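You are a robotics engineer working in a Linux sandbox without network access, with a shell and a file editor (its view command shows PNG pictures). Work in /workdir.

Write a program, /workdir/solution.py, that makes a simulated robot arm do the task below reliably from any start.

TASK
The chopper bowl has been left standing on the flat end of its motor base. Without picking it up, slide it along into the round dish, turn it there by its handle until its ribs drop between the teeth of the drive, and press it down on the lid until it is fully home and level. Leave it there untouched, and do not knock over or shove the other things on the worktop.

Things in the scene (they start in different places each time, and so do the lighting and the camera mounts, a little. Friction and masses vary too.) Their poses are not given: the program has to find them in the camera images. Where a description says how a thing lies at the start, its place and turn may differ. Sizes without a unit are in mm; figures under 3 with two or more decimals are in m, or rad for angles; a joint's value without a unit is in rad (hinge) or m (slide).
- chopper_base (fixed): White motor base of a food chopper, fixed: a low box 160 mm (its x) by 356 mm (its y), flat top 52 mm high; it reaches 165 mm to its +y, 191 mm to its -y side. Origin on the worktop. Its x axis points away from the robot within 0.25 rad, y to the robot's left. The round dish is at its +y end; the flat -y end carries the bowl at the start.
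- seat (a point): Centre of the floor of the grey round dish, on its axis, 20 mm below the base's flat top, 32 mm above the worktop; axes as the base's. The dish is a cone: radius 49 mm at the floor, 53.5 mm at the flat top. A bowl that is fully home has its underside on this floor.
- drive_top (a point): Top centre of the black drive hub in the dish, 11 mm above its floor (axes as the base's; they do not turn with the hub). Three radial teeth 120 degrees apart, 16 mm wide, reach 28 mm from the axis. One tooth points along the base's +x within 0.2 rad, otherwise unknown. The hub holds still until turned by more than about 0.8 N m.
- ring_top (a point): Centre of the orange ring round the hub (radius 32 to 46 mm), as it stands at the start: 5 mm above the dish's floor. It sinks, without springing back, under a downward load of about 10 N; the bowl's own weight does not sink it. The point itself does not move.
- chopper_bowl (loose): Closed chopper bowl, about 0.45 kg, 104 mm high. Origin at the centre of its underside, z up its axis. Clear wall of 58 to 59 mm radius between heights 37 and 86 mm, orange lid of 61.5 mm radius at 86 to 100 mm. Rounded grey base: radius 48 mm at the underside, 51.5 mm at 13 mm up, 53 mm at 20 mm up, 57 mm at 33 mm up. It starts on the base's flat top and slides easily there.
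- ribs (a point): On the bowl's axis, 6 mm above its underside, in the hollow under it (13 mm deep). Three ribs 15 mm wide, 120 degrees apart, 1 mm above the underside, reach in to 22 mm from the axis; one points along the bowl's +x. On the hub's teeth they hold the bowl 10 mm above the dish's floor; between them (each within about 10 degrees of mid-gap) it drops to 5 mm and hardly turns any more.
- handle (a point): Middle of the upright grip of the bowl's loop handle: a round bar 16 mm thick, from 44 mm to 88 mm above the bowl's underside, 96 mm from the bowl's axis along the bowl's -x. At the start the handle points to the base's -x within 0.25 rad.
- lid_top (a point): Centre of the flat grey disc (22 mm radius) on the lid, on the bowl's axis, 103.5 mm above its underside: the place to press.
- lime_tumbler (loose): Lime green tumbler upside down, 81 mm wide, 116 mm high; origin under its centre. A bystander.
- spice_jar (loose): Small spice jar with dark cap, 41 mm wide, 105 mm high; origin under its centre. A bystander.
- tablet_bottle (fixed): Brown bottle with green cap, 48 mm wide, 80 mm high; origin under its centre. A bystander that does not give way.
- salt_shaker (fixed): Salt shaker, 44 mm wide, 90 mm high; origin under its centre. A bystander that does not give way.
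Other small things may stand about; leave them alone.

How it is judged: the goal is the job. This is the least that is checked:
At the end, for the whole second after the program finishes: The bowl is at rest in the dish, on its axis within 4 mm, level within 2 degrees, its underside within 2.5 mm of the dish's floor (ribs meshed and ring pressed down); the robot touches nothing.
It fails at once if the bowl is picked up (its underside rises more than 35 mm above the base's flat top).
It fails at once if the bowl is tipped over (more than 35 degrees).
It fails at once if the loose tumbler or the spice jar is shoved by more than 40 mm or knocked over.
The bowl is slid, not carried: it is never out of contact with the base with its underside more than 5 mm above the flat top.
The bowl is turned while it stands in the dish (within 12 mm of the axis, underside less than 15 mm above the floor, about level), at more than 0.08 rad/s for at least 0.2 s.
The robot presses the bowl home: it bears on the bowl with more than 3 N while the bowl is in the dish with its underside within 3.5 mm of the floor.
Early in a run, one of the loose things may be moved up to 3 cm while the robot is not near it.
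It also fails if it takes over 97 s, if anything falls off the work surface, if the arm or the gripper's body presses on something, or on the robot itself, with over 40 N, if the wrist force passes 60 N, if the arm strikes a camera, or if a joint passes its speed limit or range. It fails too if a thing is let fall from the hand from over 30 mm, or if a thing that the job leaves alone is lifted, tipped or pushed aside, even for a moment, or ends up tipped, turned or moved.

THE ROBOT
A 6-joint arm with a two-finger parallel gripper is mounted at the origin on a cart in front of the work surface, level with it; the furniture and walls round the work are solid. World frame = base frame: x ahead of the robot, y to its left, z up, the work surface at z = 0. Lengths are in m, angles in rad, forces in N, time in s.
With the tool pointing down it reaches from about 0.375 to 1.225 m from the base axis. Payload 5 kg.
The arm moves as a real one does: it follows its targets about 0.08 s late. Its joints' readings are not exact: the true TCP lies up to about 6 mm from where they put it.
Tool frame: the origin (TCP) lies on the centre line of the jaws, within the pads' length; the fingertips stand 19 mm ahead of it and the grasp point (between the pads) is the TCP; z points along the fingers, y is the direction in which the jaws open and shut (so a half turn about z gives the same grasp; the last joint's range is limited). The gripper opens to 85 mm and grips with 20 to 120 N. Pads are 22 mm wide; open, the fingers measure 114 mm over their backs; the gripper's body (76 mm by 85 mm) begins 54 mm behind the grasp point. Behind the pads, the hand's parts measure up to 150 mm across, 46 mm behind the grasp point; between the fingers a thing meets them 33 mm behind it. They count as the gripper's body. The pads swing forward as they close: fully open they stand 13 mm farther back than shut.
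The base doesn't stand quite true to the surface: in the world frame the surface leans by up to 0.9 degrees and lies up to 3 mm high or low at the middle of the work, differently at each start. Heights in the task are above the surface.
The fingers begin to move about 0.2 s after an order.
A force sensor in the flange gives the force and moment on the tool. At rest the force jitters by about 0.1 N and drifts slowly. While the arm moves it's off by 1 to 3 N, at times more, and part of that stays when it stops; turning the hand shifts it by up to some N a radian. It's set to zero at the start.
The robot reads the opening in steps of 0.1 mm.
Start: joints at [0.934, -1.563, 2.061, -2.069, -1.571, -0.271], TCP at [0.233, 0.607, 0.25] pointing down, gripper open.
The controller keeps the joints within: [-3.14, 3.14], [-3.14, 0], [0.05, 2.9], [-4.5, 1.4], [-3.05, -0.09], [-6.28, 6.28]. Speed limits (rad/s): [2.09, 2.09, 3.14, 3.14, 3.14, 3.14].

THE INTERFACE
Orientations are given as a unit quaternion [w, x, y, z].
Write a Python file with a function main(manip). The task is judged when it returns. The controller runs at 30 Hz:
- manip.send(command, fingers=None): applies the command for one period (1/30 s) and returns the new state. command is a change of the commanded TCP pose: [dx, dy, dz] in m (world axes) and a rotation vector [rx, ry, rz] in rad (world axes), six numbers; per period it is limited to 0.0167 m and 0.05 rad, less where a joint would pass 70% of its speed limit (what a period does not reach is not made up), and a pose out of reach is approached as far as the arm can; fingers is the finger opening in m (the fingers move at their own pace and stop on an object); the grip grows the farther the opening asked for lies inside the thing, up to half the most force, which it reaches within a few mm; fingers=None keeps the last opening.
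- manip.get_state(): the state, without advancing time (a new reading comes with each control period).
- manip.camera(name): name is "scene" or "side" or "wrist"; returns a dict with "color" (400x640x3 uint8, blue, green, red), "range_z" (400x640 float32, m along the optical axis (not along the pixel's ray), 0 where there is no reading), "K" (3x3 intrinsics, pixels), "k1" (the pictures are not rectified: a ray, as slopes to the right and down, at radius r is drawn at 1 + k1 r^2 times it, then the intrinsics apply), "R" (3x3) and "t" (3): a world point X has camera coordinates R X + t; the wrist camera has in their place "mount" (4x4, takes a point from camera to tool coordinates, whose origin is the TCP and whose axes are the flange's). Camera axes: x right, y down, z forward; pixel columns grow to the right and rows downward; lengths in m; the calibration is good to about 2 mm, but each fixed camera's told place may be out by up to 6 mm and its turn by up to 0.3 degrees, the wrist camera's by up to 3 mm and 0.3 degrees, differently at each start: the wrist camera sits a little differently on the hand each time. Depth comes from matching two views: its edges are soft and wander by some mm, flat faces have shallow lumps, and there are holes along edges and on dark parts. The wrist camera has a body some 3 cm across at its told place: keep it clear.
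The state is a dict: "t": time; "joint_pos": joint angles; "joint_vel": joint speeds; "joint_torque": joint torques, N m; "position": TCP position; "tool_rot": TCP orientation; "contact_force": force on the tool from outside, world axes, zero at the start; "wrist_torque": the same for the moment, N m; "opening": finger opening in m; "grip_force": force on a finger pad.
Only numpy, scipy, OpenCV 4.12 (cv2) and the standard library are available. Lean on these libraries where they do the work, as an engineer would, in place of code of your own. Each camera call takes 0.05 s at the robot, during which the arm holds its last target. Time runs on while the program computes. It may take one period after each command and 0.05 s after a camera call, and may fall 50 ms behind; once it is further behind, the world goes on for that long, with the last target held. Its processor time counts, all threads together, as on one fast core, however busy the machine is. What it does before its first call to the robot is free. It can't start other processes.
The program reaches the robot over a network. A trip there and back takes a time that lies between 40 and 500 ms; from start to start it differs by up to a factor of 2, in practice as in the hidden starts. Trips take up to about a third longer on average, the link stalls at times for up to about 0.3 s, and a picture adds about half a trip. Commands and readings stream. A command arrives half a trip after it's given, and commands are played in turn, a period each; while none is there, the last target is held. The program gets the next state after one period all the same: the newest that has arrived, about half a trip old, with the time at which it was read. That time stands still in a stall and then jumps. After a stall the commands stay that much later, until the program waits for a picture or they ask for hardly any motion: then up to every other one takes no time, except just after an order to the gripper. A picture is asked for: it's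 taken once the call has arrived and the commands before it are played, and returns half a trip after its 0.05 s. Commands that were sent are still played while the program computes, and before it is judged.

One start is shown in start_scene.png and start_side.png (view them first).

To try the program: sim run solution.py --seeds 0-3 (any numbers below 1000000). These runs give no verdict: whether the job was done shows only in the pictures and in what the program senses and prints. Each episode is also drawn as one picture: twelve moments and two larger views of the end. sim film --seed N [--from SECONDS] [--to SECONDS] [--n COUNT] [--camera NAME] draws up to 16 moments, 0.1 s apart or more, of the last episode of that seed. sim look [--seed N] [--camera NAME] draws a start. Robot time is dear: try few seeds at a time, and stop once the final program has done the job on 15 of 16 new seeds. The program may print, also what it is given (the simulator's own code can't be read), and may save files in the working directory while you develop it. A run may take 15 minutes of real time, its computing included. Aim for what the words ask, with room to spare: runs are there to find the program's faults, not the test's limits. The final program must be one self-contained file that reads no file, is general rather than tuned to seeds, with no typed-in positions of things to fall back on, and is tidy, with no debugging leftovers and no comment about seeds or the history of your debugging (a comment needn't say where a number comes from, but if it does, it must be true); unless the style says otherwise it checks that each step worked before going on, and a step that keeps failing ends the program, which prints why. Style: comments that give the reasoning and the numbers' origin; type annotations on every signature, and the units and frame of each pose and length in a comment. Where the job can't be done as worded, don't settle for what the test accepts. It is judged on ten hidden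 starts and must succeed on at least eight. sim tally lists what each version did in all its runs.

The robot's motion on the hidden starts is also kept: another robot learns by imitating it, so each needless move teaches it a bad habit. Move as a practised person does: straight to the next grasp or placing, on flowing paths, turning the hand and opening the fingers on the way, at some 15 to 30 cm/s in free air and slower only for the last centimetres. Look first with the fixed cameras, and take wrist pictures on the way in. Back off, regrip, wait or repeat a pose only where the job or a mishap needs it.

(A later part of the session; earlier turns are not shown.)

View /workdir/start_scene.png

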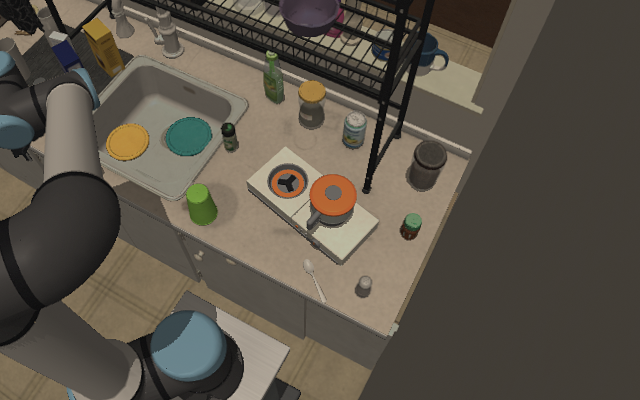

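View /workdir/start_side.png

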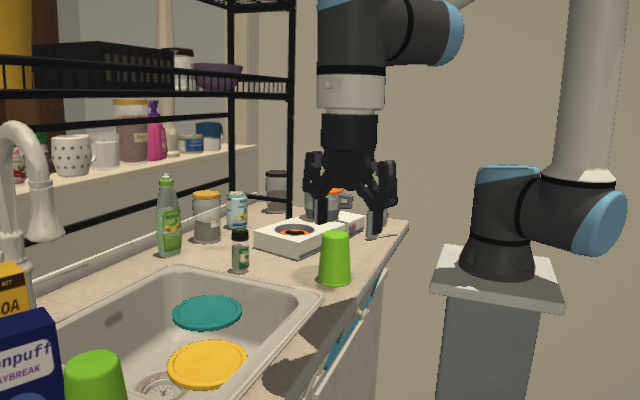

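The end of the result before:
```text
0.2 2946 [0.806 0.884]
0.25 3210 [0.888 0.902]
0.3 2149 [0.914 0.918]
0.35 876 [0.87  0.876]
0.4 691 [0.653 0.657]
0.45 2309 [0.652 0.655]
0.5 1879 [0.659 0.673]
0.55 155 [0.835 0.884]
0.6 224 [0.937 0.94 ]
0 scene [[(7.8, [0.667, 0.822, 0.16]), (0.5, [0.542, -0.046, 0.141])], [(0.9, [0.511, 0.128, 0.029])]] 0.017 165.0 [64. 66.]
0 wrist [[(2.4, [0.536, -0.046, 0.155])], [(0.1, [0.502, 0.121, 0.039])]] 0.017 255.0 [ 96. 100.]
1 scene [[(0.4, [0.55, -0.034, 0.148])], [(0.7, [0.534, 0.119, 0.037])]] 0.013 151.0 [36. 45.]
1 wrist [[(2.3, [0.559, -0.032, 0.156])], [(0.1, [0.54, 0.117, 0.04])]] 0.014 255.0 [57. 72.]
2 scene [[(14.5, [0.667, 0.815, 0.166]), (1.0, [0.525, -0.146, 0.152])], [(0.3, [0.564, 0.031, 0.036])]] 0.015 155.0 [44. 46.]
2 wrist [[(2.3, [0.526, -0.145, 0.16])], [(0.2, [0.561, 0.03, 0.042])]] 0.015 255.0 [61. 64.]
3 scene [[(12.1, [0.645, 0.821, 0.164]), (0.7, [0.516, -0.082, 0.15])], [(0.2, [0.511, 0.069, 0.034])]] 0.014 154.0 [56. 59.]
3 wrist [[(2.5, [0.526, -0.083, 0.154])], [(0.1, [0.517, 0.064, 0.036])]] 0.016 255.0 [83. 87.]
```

```bash
cd /workdir; cat > dev/fault.py <<'E'
import sys,numpy as np
sys.path.insert(0,'/workdir')
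import solution as S
def main(manip):
    n={'g':0,'p':0}
    cg=S.Arm.check_grip
    def g(s):
        n['g']+=1
        if n['g']==1: raise S.StepFailed('injected')
        cg(s)
    S.Arm.check_grip=g
    sl=S.Job.slide
    def slide(s): sl(s); s.tooth-=np.radians(27)
    S.Job.slide=slide
    pd=S.Job.push_down
    def p(s,t):
        n['p']+=1;S.HOME_FORCE=3. if n['p']==1 else 22.
        return pd(s,t if n['p']>1 else .001)
    S.Job.push_down=p
    S.main(manip)
E
sim run dev/fault.py --seeds 31; cat solution.py; awk 'length>100' solution.py; python3 -m pyflakes solution.py
```

```text
seed 31: ran (24.76 s)
  peaks (forces smoothed over 0.04 s; joint_speed as a share of its limit): {'wrist_N': 29.25, 'joint_speed': 0.38}
  printed:
    taking the handle, attempt 1: injected.
    pressing the bowl home, attempt 1: the bowl is still 3.1 mm up after 5 N.
    The bowl is home: pressed with 23 N, gap 0.1 mm.
seed 31 drawn, picture: /workdir/pics/film_9_31.png
1 run
"""Seat the chopper bowl on its motor base: slide, turn, press.

Plan
  1. The scene camera finds the orange lid and the orange ring roughly.
  2. A wrist picture on the way in gives the base's top, the dish, the teeth and the handle.
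  3. The hand takes the handle from above and slides the bowl over the dish and down into it.
  4. With slack jaws it leads the handle round, so the bowl's own weight drops it into mesh.
  5. The shut fingertips press the lid until the force shows that the bowl is on the floor.

Units are m, rad, N and s throughout. Two frames are used:
  world  the robot's base frame;
  deck   origin on the dish's axis in the base's flat top, z normal to that top (which leans
         a little in the world), x as near to the world's x as that allows.
A yaw is a turn about the frame's z, counted from its x. The hand's yaw is that of the tool's
x, the side that carries the camera; it equals the bowl's yaw while the handle is held.
"""
from dataclasses import dataclass
from functools import lru_cache
from typing import Any, Callable, Optional, Sequence

import cv2
import numpy as np
from scipy.interpolate import BPoly
from scipy.optimize import least_squares
from scipy.spatial.transform import Rotation

State = dict[str, Any]

PERIOD = 1 / 30  # s, the controller's
UP = np.array([0.0, 0.0, 1.0])

# From the task's description. Heights in m above the base's flat top (deck z).
DECK_ABOVE_WORKTOP = 0.052
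FLOOR_Z = -0.020                 # the dish's floor: the bowl's underside when home
RING_Z = FLOOR_Z + 0.005         # the ring's top: the underside when meshed
ON_TEETH_Z = FLOOR_Z + 0.010     # the underside while the ribs stand on the teeth
TEETH_Z = FLOOR_Z + 0.011        # the teeth's top
RING_TRAVEL = RING_Z - FLOOR_Z
# Likewise: radii in m, heights in m above the bowl's underside.
RING_INNER, RING_OUTER = 0.032, 0.046
LID_RADIUS, DISC_RADIUS, DISC_HEIGHT = 0.0615, 0.022, 0.1035
HANDLE_REACH, HANDLE_TOP, HANDLE_THICKNESS = 0.096, 0.088, 0.016
TOOTH_PITCH = 2 * np.pi / 3      # rad
FINGERTIP = 0.019                # m ahead of the TCP, fingers shut

# TCP 20 mm under the handle's top: the pads cover the upright grip, and the palm, 33 mm
# behind the TCP, stays 13 mm clear of it.
GRASP_HEIGHT = HANDLE_TOP - 0.020
# Finger openings, m.
OPEN = HANDLE_THICKNESS + 0.028     # 14 mm to spare on each side
GRIP = HANDLE_THICKNESS - 0.003     # firm enough to keep the bowl level over the dish
SLACK = HANDLE_THICKNESS + 0.006    # leads the handle but leaves the bowl free to settle
RELEASE = HANDLE_THICKNESS + 0.016  # clear of the handle, and quick to shut for the press
FINGER_DELAY = 0.2                  # s from an order until the fingers move

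FREE_SPEED, NEAR_SPEED, SLIDE_SPEED = 0.30, 0.20, 0.13  # m/s
LOWER_SPEED, PRESS_SPEED = 0.04, 0.015                  # m/s, for the last centimetre
TURN_RATE = 0.8                                         # rad/s

BUMP_FORCE = 30.0   # N, half the wrist's limit and far above the sensor's drift
TOUCH_FORCE = 2.5   # N, above the sensor's noise in slow motion, below the ring's 10 N
HOME_FORCE = 22.0   # N, well above the 16 N measured for the ring and friction together
PRESS_LIMIT = 34.0  # N, the most the press may build up
STIFFNESS = 31e3    # N/m of target below the measured TCP, measured while pressing on the lid
ATTEMPTS = 3


class StepFailed(Exception):
    """A step did not work; the message says why."""


def wrap(angle: float, period: float = 2 * np.pi) -> float:
    """The equivalent angle (rad) within half a period of zero."""
    return (angle + period / 2) % period - period / 2


def heading(yaw: float) -> np.ndarray:
    """The level unit vector at a yaw (rad)."""
    return np.array([np.cos(yaw), np.sin(yaw), 0.0])


def turned(vector: np.ndarray, angle: float) -> np.ndarray:
    """A vector turned about z by an angle (rad)."""
    return Rotation.from_euler("z", angle).apply(vector)


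def level(point: np.ndarray) -> np.ndarray:
    """A point (m) brought down to z = 0 of its frame."""
    return np.array([point[0], point[1], 0.0])


@dataclass(frozen=True)
class Frame:
    """A frame's origin (m, world) and the turn from its axes to the world's."""
    origin: np.ndarray
    turn: Rotation

    def to_world(self, points: np.ndarray) -> np.ndarray:
        """Points (m) of this frame in the world."""
        return self.turn.apply(points) + self.origin

    def from_world(self, points: np.ndarray) -> np.ndarray:
        """Points (m) of the world in this frame."""
        return self.turn.apply(points - self.origin, inverse=True)

    def hand(self, yaw: float) -> Rotation:
        """Tool-to-world turn of a hand that points down this frame's z at a yaw (rad)."""
        return self.turn * Rotation.from_euler("xz", [np.pi, yaw])


WORLD = Frame(np.zeros(3), Rotation.identity())


# ---------------------------------------------------------------------------- seeing

@lru_cache(maxsize=None)
def pixel_rays(fx: float, fy: float, cx: float, cy: float, k1: float) -> np.ndarray:
    """Each pixel's undistorted ray in camera axes, scaled to z = 1."""
    v, u = np.mgrid[:400, :640].astype(np.float32)
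    drawn = np.dstack([(u - cx) / fx, (v - cy) / fy])
    drawn_r2 = (drawn ** 2).sum(axis=2)
    stretch = np.ones_like(drawn_r2)
    for _ in range(8):
        stretch = 1 + k1 * drawn_r2 / stretch ** 2
    return np.dstack([drawn / stretch[..., None], np.ones_like(u)])


class View:
    """One picture with its geometry: `eye`, `rays` and `points` are in m, in the world."""

    def __init__(self, shot: dict[str, Any], tool: Frame) -> None:
        if "mount" in shot:
            axes = tool.turn.as_matrix() @ shot["mount"][:3, :3]
            self.eye = tool.to_world(np.array(shot["mount"][:3, 3]))
        else:
            axes = shot["R"].T
            self.eye = -axes @ shot["t"]
        k = shot["K"]
        rays = pixel_rays(*map(float, (k[0, 0], k[1, 1], k[0, 2], k[1, 2], shot["k1"])))
        self.rays = cv2.transform(rays, axes)
        self.valid = shot["range_z"] > 0
        self.points = self.rays * shot["range_z"][..., None] + self.eye.astype(np.float32)
        # Lid and ring were measured at hues of 9 to 20 (of 180), depending on the light. The
        # beige worktop has such a hue too, but in the scene picture its saturation is under
        # 75 and theirs over 140. The wrist camera draws both about half as saturated again.
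        saturation = 165 if "mount" in shot else 110
        hsv = cv2.cvtColor(shot["color"], cv2.COLOR_BGR2HSV)
        self.orange = cv2.inRange(hsv, (3, saturation, 30), (29, 255, 255))

    def cloud(self, frame: Frame) -> np.ndarray:
        """All depth readings as points (m) in a frame."""
        back = frame.turn.inv()
        points = cv2.transform(self.points, np.c_[back.as_matrix(), -back.apply(frame.origin)])
        return points.reshape(-1, 3).compress(self.valid.ravel(), axis=0)

    def orange_edges(self, deck: Frame, height: float) -> np.ndarray:
        """Where the rays through the orange parts' outlines meet a deck height: x, y in m.

        Colour edges are sharp to a pixel, whereas depth edges wander by some mm.
        """
        edge = cv2.morphologyEx(self.orange, cv2.MORPH_GRADIENT,
                                cv2.getStructuringElement(cv2.MORPH_CROSS, (3, 3))) > 0
        eye, rays = deck.from_world(self.eye), self.rays[edge] @ deck.turn.as_matrix()
        return eye[:2] + rays[:, :2] * ((height - eye[2]) / rays[:, 2:])


def annulus(cloud: np.ndarray, centre: np.ndarray, inner: float, outer: float,
            band: float) -> np.ndarray:
    """The points between two radii and within `band` of a centre's height, relative to it (m)."""
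    points = cloud[np.abs(cloud[:, 2] - centre[2]) < band] - centre
    distance = np.hypot(points[:, 0], points[:, 1])
    return points[(distance >= inner) & (distance < outer)]


def orange_rounds(view: View, height: float, radius: float) -> list[tuple[float, np.ndarray]]:
    """Orange patches of about this radius (m) at about this height (m) over the flat top.

    Each comes as (misfit of its radius in m, centre in m in the world). Height and size tell
    lid and ring from each other, and from the yellow crockery and the brown bottle. The
    tolerances allow for the scene camera, whose heights were seen to be out by up to 15 mm.
    """
    heights = view.points[..., 2]
    wanted = view.valid & (np.abs(heights - DECK_ABOVE_WORKTOP - height) < 0.035)
    mask = cv2.morphologyEx(view.orange * wanted, cv2.MORPH_CLOSE, np.ones((3, 3), np.uint8))
    _, labels, stats, _ = cv2.connectedComponentsWithStats(mask)
    rounds = []
    # The smallest wanted patch, the ring in the scene picture, has some 400 pixels.
    for label in 1 + np.flatnonzero(stats[1:, cv2.CC_STAT_AREA] > 120):
        patch = (labels == label) & wanted
        z, rays = float(np.median(heights[patch])), view.rays[patch]
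        flat = view.eye[:2] + rays[:, :2] * ((z - view.eye[2]) / rays[:, 2:])
        centre, size = cv2.minEnclosingCircle(cv2.convexHull(flat.astype(np.float32)))
        if abs(size - radius) < 0.015:
            rounds.append((abs(size - radius), np.array([*centre, z])))
    return rounds


def find_lid_and_ring(view: View) -> tuple[np.ndarray, np.ndarray]:
    """Rough centres (m, world) of the lid and the ring."""
    lids = orange_rounds(view, DISC_HEIGHT, LID_RADIUS)
    rings = orange_rounds(view, RING_Z, RING_OUTER)
    # Bowl and dish are both on the 356 mm long base and do not overlap.
    pairs = [(lid_misfit + ring_misfit, lid, ring)
             for lid_misfit, lid in lids for ring_misfit, ring in rings
             if 0.09 < np.linalg.norm((lid - ring)[:2]) < 0.28]
    if not pairs:
        raise StepFailed("the bowl's lid and the dish's ring are not both in the picture")
    _, lid, ring = min(pairs, key=lambda pair: pair[0])
    return lid, ring


def fit_circle(edges: np.ndarray, guess: np.ndarray, radius: float,
               band: float) -> Optional[np.ndarray]:
    """Centre (m) of a circle of known radius among edge points, within `band` of a guess.

    None if less than a third of the circle is there.
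    """
    centre = np.asarray(guess[:2], float)
    for width in (band, 0.003, 0.0015):
        near = edges[np.abs(np.linalg.norm(edges - centre, axis=1) - radius) < width]
        if len(near) < 40:
            return None
        centre = least_squares(lambda c: np.linalg.norm(near - c, axis=1) - radius, centre,
                               loss="cauchy", f_scale=width / 3, x_scale=0.001).x
    sectors = np.floor(np.arctan2(*(near - centre).T) / np.radians(10))
    return centre if len(np.unique(sectors)) >= 12 else None


def find_deck(view: View, ring: np.ndarray) -> Frame:
    """The deck frame, from a wrist view and the ring's rough centre (m, world)."""
    points = annulus(view.cloud(WORLD), ring - RING_Z * UP, 0.06, 0.28, 0.015)[::9]
    terms = np.c_[points[:, :2], np.ones(len(points))]
    plane = np.zeros(3)
    for band in (0.008, 0.003, 0.002):  # the last is 2.5 times the depth's measured scatter
        on_top = np.abs(points[:, 2] - terms @ plane) < band
        if on_top.sum() < 300:
            raise StepFailed("the base's flat top is not in the wrist picture")
        plane = np.linalg.lstsq(terms[on_top], points[on_top, 2], rcond=None)[0]
    lean = Rotation.from_rotvec([plane[1], -plane[0], 0.0])
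    rough = Frame(ring + (plane[2] - RING_Z) * UP, lean)
    centre = fit_circle(view.orange_edges(rough, RING_Z), np.zeros(2), RING_INNER, 0.007)
    if centre is None:
        raise StepFailed("the ring's inner edge is not in the wrist picture")
    return Frame(rough.to_world(np.array([*centre, 0.0])), lean)


def find_tooth_yaw(cloud: np.ndarray) -> float:
    """Yaw (rad, deck) of one of the three teeth, from a cloud (m, deck)."""
    # The teeth stand 6 mm above their surroundings; they are distinct from 14 mm out.
    teeth = annulus(cloud, TEETH_Z * UP, 0.014, 0.027, 0.003)
    phase = np.exp(3j * np.arctan2(teeth[:, 1], teeth[:, 0])).sum()
    if len(teeth) < 60 or abs(phase) < 0.4 * len(teeth):
        raise StepFailed("the drive's teeth cannot be made out")
    return float(np.angle(phase) / 3)


def find_bowl(view: View, deck: Frame, guess: np.ndarray) -> np.ndarray:
    """Centre of the bowl's underside (m, deck), from the lid's disc and a guess of it."""
    cloud = view.cloud(deck)
    centre, top = guess[:2], guess[2] + DISC_HEIGHT
    for _ in range(2):
        disc = annulus(cloud, np.array([*centre, top]), 0.0, 0.8 * DISC_RADIUS, 0.025)
        if len(disc) < 100:
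            raise StepFailed("the lid is not where it should be")
        top += float(np.median(disc[:, 2]))
        centre = fit_circle(view.orange_edges(deck, top), centre, DISC_RADIUS, 0.014)
        if centre is None:
            raise StepFailed("the lid's grey disc is not in the wrist picture")
    return np.array([*centre, top - DISC_HEIGHT])


def find_bowl_yaw(cloud: np.ndarray, bowl: np.ndarray) -> float:
    """Yaw (rad, deck) of the bowl, from the top of its handle in a cloud (m, deck)."""
    # Only the upper half of the top bar: the lower parts are seen from one side alone.
    bar = annulus(cloud, bowl + HANDLE_TOP * UP, LID_RADIUS + 0.010, HANDLE_REACH + 0.004, 0.005)
    if len(bar) < 60:
        raise StepFailed("the bowl's handle is not in the wrist picture")
    return float(np.median(np.arctan2(-bar[:, 1], -bar[:, 0])))


def deck_offset(view: View, deck: Frame) -> float:
    """Height (m, deck) at which a view shows the flat top round the dish.

    The arm's readings err differently from pose to pose; this takes that out of heights.
    """
    top = annulus(view.cloud(deck), np.zeros(3), 0.06, 0.16, 0.005)
    return float(np.median(top[:, 2])) if len(top) > 300 else 0.0


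# ---------------------------------------------------------------------------- moving

def progress(length: float, speed: float, ramp: float) -> np.ndarray:
    """Share of a way done after each period: cruise at `speed`, with soft ramps of `ramp` s."""
    duration = max(length / speed + ramp, 2 * ramp)
    count = int(np.ceil(duration / PERIOD))
    times = (np.arange(count) + 0.5) * duration / count
    pace = np.sin(np.pi / 2 * np.minimum(np.minimum(times, duration - times) / ramp, 1)) ** 2
    return np.cumsum(pace) / pace.sum()


class Arm:
    """Streams poses to the robot. `position` (m) and `rotation` are the last sent, in the world.

    Readings come a round trip late, so paths run on the commanded pose alone.
    """

    def __init__(self, manip: Any) -> None:
        self.manip = manip
        self.state: State = manip.get_state()
        self.position = np.array(self.state["position"], float)
        self.rotation = Rotation.from_quat(np.roll(self.state["tool_rot"], -1))

    def send(self, position: np.ndarray, rotation: Rotation,
             fingers: Optional[float] = None) -> None:
        """One period towards a TCP pose (m, world)."""
        turn = (rotation * self.rotation.inv()).as_rotvec()
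        self.state = self.manip.send(np.r_[position - self.position, turn], fingers)
        self.position, self.rotation = position, rotation

    def hold(self, seconds: float, fingers: Optional[float] = None) -> None:
        """Stay at the last pose."""
        for _ in range(round(seconds / PERIOD)):
            self.send(self.position, self.rotation, fingers)

    def follow(self, pose_at: Callable[[float], tuple[np.ndarray, Rotation]], shares: np.ndarray,
               fingers: Optional[float] = None, fingers_lead: float = np.inf,
               guarded: bool = True) -> None:
        """Run through the poses (m, world) at these shares of a path; stop on a bump.

        The fingers get their order `fingers_lead` s before the end, by default at once.
        """
        for index, share in enumerate(shares):
            due = (len(shares) - index) * PERIOD <= fingers_lead
            self.send(*pose_at(share), fingers if due else None)
            force = np.linalg.norm(self.state["contact_force"])
            if guarded and force > BUMP_FORCE:
                raise StepFailed(f"the hand met an unexpected {force:.0f} N")

    def move(self, frame: Frame, controls: Sequence[np.ndarray], yaw: float, speed: float,
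             ramp: float = 0.4, **options: Any) -> None:
        """Move along the Bezier curve from here by `controls` (m, frame) to the last of them.

        The hand turns to `yaw` (rad, frame) on the way. `options` are those of `follow`.
        """
        points = np.vstack([self.position, frame.to_world(np.array(controls))])
        curve = BPoly(points[:, None, :], [0, 1])
        knots = np.linspace(0, 1, 100)
        along = np.r_[0, np.cumsum(np.linalg.norm(np.diff(curve(knots), axis=0), axis=1))]
        start = self.rotation
        turn = (frame.hand(yaw) * start.inv()).as_rotvec()

        def pose_at(share: float) -> tuple[np.ndarray, Rotation]:
            return (curve(np.interp(share * along[-1], along, knots)),
                    Rotation.from_rotvec(share * turn) * start)

        length = max(along[-1], np.linalg.norm(turn) * speed / TURN_RATE)
        self.follow(pose_at, progress(length, speed, ramp), **options)

    def look(self, camera: str = "wrist") -> View:
        """Take a picture at rest, so that the commanded pose is the one it is taken in."""
        if camera == "wrist":
            self.hold(2 * PERIOD)  # with the call's 0.05 s, this covers the arm's 0.08 s lag
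        shot = self.manip.camera(camera)
        self.state = self.manip.get_state()
        return View(shot, Frame(self.position, self.rotation))

    def place(self, frame: Frame) -> np.ndarray:
        """The commanded TCP position (m) in a frame."""
        return frame.from_world(self.position)

    def check_grip(self) -> None:
        """Fail unless the fingers last reported squeezing something as thick as the handle."""
        opening, force = self.state["opening"], self.state["grip_force"]
        if abs(opening - HANDLE_THICKNESS) > 0.004 or force < 10:
            raise StepFailed(f"the handle is not held ({opening * 1e3:.0f} mm, {force:.0f} N)")

    def withdraw(self, height: float) -> None:
        """After a mishap: let go and rise straight to a height (m, world), if lower."""
        if self.position[2] < height:
            self.hold(2 * FINGER_DELAY, OPEN)
            start, rise, rotation = self.position, height - self.position[2], self.rotation
            self.follow(lambda share: (start + share * rise * UP, rotation),
                        progress(rise, NEAR_SPEED, 0.4), guarded=False)


# ---------------------------------------------------------------------------- the job

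class Job:
    """The steps of the job and what has been learnt about the scene so far."""

    lid: np.ndarray   # m, world, rough: where the lid was last seen before the grasp
    ring: np.ndarray  # m, world, rough
    deck: Frame
    dish: np.ndarray  # m, deck: the dish's axis as seen with the handle in hand
    bowl: np.ndarray  # m, deck: centre of the bowl's underside
    gap: float        # m from the dish's floor up to the bowl's underside
    yaw: float        # rad, deck: the hand's
    tooth: float      # rad, deck: the tooth nearest to the bowl's x at the start

    def __init__(self, arm: Arm) -> None:
        self.arm = arm
        # A TCP height (m, world) that has the fingertips 30 mm over the lid on the flat top.
        self.clear_height = DECK_ABOVE_WORKTOP + DISC_HEIGHT + FINGERTIP + 0.03

    def locate(self, attempt: int) -> None:
        """Find bowl and dish with the scene camera, which looks past the arm at its start."""
        self.lid, self.ring = find_lid_and_ring(self.arm.look("scene"))

    def survey(self, height: float) -> None:
        """Go in to `height` m over the lid's level and measure everything from there."""
        across = self.ring - self.lid
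        yaw = float(np.arctan2(-across[0], across[1]))
        # Over the handle and a little short of it on the dish's side, whence the arm comes:
        # dish, lid and handle then all show above the fingers in the picture.
        viewpoint = self.lid + turned(np.array([-HANDLE_REACH, 0.03, height]), yaw)
        self.arm.move(WORLD, [viewpoint], yaw, FREE_SPEED, 0.5, fingers=OPEN)
        view = self.arm.look()
        self.lid, self.ring = find_lid_and_ring(view)
        self.deck = find_deck(view, self.ring)
        self.bowl = level(find_bowl(view, self.deck, level(self.deck.from_world(self.lid))))
        cloud = view.cloud(self.deck)
        self.yaw = find_bowl_yaw(cloud, self.bowl)
        self.tooth = self.yaw + wrap(find_tooth_yaw(cloud) - self.yaw, TOOTH_PITCH)

    def take_handle(self, attempt: int) -> None:
        """Grip the handle from above, and measure how the bowl then sits in the hand."""
        arm = self.arm
        if attempt:
            arm.withdraw(self.clear_height)
        self.survey(0.10 + 0.03 * attempt)  # a higher viewpoint takes in more
        grasp = self.bowl - HANDLE_REACH * heading(self.yaw) + GRASP_HEIGHT * UP
        # The curve is upright by the time the fingertips come down beside the lid.
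        arm.move(self.deck, [grasp + 0.09 * UP, grasp + 0.06 * UP, grasp], self.yaw, NEAR_SPEED,
                 fingers=GRIP, fingers_lead=FINGER_DELAY)
        arm.hold(0.3)  # the fingers were measured to shut at 0.14 m/s
        # The jaws have drawn the handle to their middle, which the camera knows only to 3 mm;
        # the dish leaves 3 mm of play. Bowl and dish in one picture share that error.
        view = arm.look()
        arm.check_grip()
        self.bowl = level(find_bowl(view, self.deck, self.bowl))
        edges = view.orange_edges(self.deck, RING_Z + deck_offset(view, self.deck))
        dish = fit_circle(edges, np.zeros(2), RING_INNER, 0.004)
        # From so low the dish may be out of sight; the survey's place for it then stands.
        self.dish = np.zeros(3) if dish is None else level(dish)

    def slide(self) -> None:
        """Slide the bowl along the flat top, held level, and let it down onto the teeth."""
        arm = self.arm
        # The handle will be turned anticlockwise, away from the tumbler beyond the dish. It
        # starts that way during the slide, only so far that the ribs still land on the teeth.
        yaw = max(self.yaw, self.tooth + np.radians(10))
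        over_dish = self.dish + turned(arm.place(self.deck) - self.bowl, yaw - self.yaw)
        # Aiming 0.5 mm low keeps the bowl on the top although its lean is known only to
        # 0.3 degrees; the grip gives that much.
        arm.move(self.deck, [over_dish - 0.0005 * UP], yaw, SLIDE_SPEED)
        self.yaw = yaw
        arm.check_grip()
        # The hand stops 1.5 mm short of the teeth and slackens: the bowl finds its own rest.
        arm.move(self.deck, [over_dish + (ON_TEETH_Z + 0.0015) * UP], yaw, LOWER_SPEED, 0.2,
                 fingers=SLACK, fingers_lead=FINGER_DELAY)
        arm.hold(0.15)
        self.bowl = self.dish + ON_TEETH_Z * UP

    def measure_gap(self) -> float:
        """Look at the bowl in the dish; returns its underside's height (m) over the floor."""
        view = self.arm.look()
        self.bowl = find_bowl(view, self.deck, self.bowl)
        off_axis = np.linalg.norm((self.bowl - self.dish)[:2])
        if off_axis > 0.012:  # the dish's play, and the camera's error turned with the hand
            raise StepFailed(f"the bowl is {off_axis * 1e3:.0f} mm off the dish's axis")
        return self.bowl[2] - deck_offset(view, self.deck) - FLOOR_Z

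    def mesh(self, attempt: int) -> None:
        """Lead the handle round the dish's axis until the ribs are in mid-gap, and let go."""
        arm, deck, start = self.arm, self.deck, self.yaw
        # The gap is 20 degrees wide: later attempts search one width to either side.
        sweep = self.tooth + TOOTH_PITCH / 2 + np.radians((0, 20, -20)[attempt]) - start
        sweep += np.sign(sweep) * (SLACK - HANDLE_THICKNESS) / 2 / HANDLE_REACH  # the handle trails
        lever = arm.place(deck) - self.dish

        def pose_at(share: float) -> tuple[np.ndarray, Rotation]:
            self.yaw = start + share * sweep
            return deck.to_world(self.dish + turned(lever, share * sweep)), deck.hand(self.yaw)

        if attempt:
            arm.hold(FINGER_DELAY, SLACK)
        arm.follow(pose_at, progress(abs(sweep), TURN_RATE, 0.3),
                   fingers=RELEASE, fingers_lead=FINGER_DELAY / 2)
        self.gap = self.measure_gap()
        if self.gap > (RING_Z + ON_TEETH_Z) / 2 - FLOOR_Z:
            raise StepFailed(f"the ribs have not dropped (bowl {self.gap * 1e3:.1f} mm up)")

    def push_down(self, travel: float) -> float:
        """Push from just over the lid until the floor answers; returns the force (N) reached.

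        The floor is hard and readings are late, so stopping on the force would overshoot.
        Instead the target is never put farther below the highest place where the floor may
        yet be met than PRESS_LIMIT allows. That place is not above the last reported TCP,
        and at least `travel` m of the ring's soft stroke below where the hand was last free.
        """
        arm, deck = self.arm, self.deck
        target = arm.place(deck)
        hover = free = target[2]
        zero, force = arm.state["contact_force"][2], 0.0
        for _ in range(round(6.0 / PERIOD)):  # over twice the time a press takes
            reached = deck.from_world(arm.state["position"])[2]
            if reached > hover - 0.001:
                zero = arm.state["contact_force"][2]
            force = arm.state["contact_force"][2] - zero
            if force > HOME_FORCE or reached < hover - 0.02:  # lid and ring lie within 16 mm
                break
            if force < TOUCH_FORCE:
                free = reached
            lowest = min(reached, free - travel) - PRESS_LIMIT / STIFFNESS
            target[2] -= np.clip(target[2] - lowest, 0.0, PRESS_SPEED * PERIOD)
            arm.send(deck.to_world(target), arm.rotation)
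        return force

    def press(self, attempt: int) -> None:
        """Press the lid's disc with shut fingertips, lift off, and see that the bowl is home."""
        arm, deck = self.arm, self.deck
        here, touch = arm.place(deck), self.bowl + (DISC_HEIGHT + FINGERTIP) * UP
        # Up along the handle first, then over the lid's edge with 15 mm or more to spare.
        rise = [] if attempt else [here + 0.06 * UP, here + 0.10 * UP]
        # The curve ends 6 mm over the disc, twice what the camera's place may be out by.
        arm.move(deck, [*rise, touch + 0.035 * UP, touch + 0.006 * UP], self.yaw, NEAR_SPEED, 0.35,
                 fingers=0.0, fingers_lead=0.7)
        # 0.7 mm is kept in hand for the error of the gap's measurement.
        force = self.push_down(float(np.clip(self.gap, 0.0007, RING_TRAVEL)) - 0.0007)
        # Leaving a little backwards uncovers the lid for the camera. Late readings still
        # show the press, hence no guard.
        arm.move(deck, [touch + 0.03 * UP, touch + 0.06 * UP - 0.03 * heading(self.yaw)],
                 self.yaw, NEAR_SPEED, 0.3, guarded=False)
        self.gap = self.measure_gap()
        # A lean of 2 degrees on the 48 mm underside would lift its centre by 1.7 mm, so a
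        # smaller gap means level too.
        if self.gap > 0.0012:
            raise StepFailed(f"the bowl is still {self.gap * 1e3:.1f} mm up after {force:.0f} N")
        print(f"The bowl is home: pressed with {force:.0f} N, gap {self.gap * 1e3:.1f} mm.")


def persist(name: str, step: Callable[[int], None]) -> None:
    """Run a step, which is given the attempt's number, until it works or attempts run out."""
    for attempt in range(ATTEMPTS):
        try:
            step(attempt)
            return
        except StepFailed as failure:
            print(f"{name}, attempt {attempt + 1}: {failure}.")
    raise StepFailed(f"{name} failed {ATTEMPTS} times")


def main(manip: Any) -> None:
    job = Job(Arm(manip))
    try:
        persist("finding the chopper", job.locate)
        persist("taking the handle", job.take_handle)
        job.slide()
        persist("turning the bowl into mesh", job.mesh)
        persist("pressing the bowl home", job.press)
    except StepFailed as failure:
        print(f"Stopping: {failure}.")
        job.arm.withdraw(job.clear_height)
```

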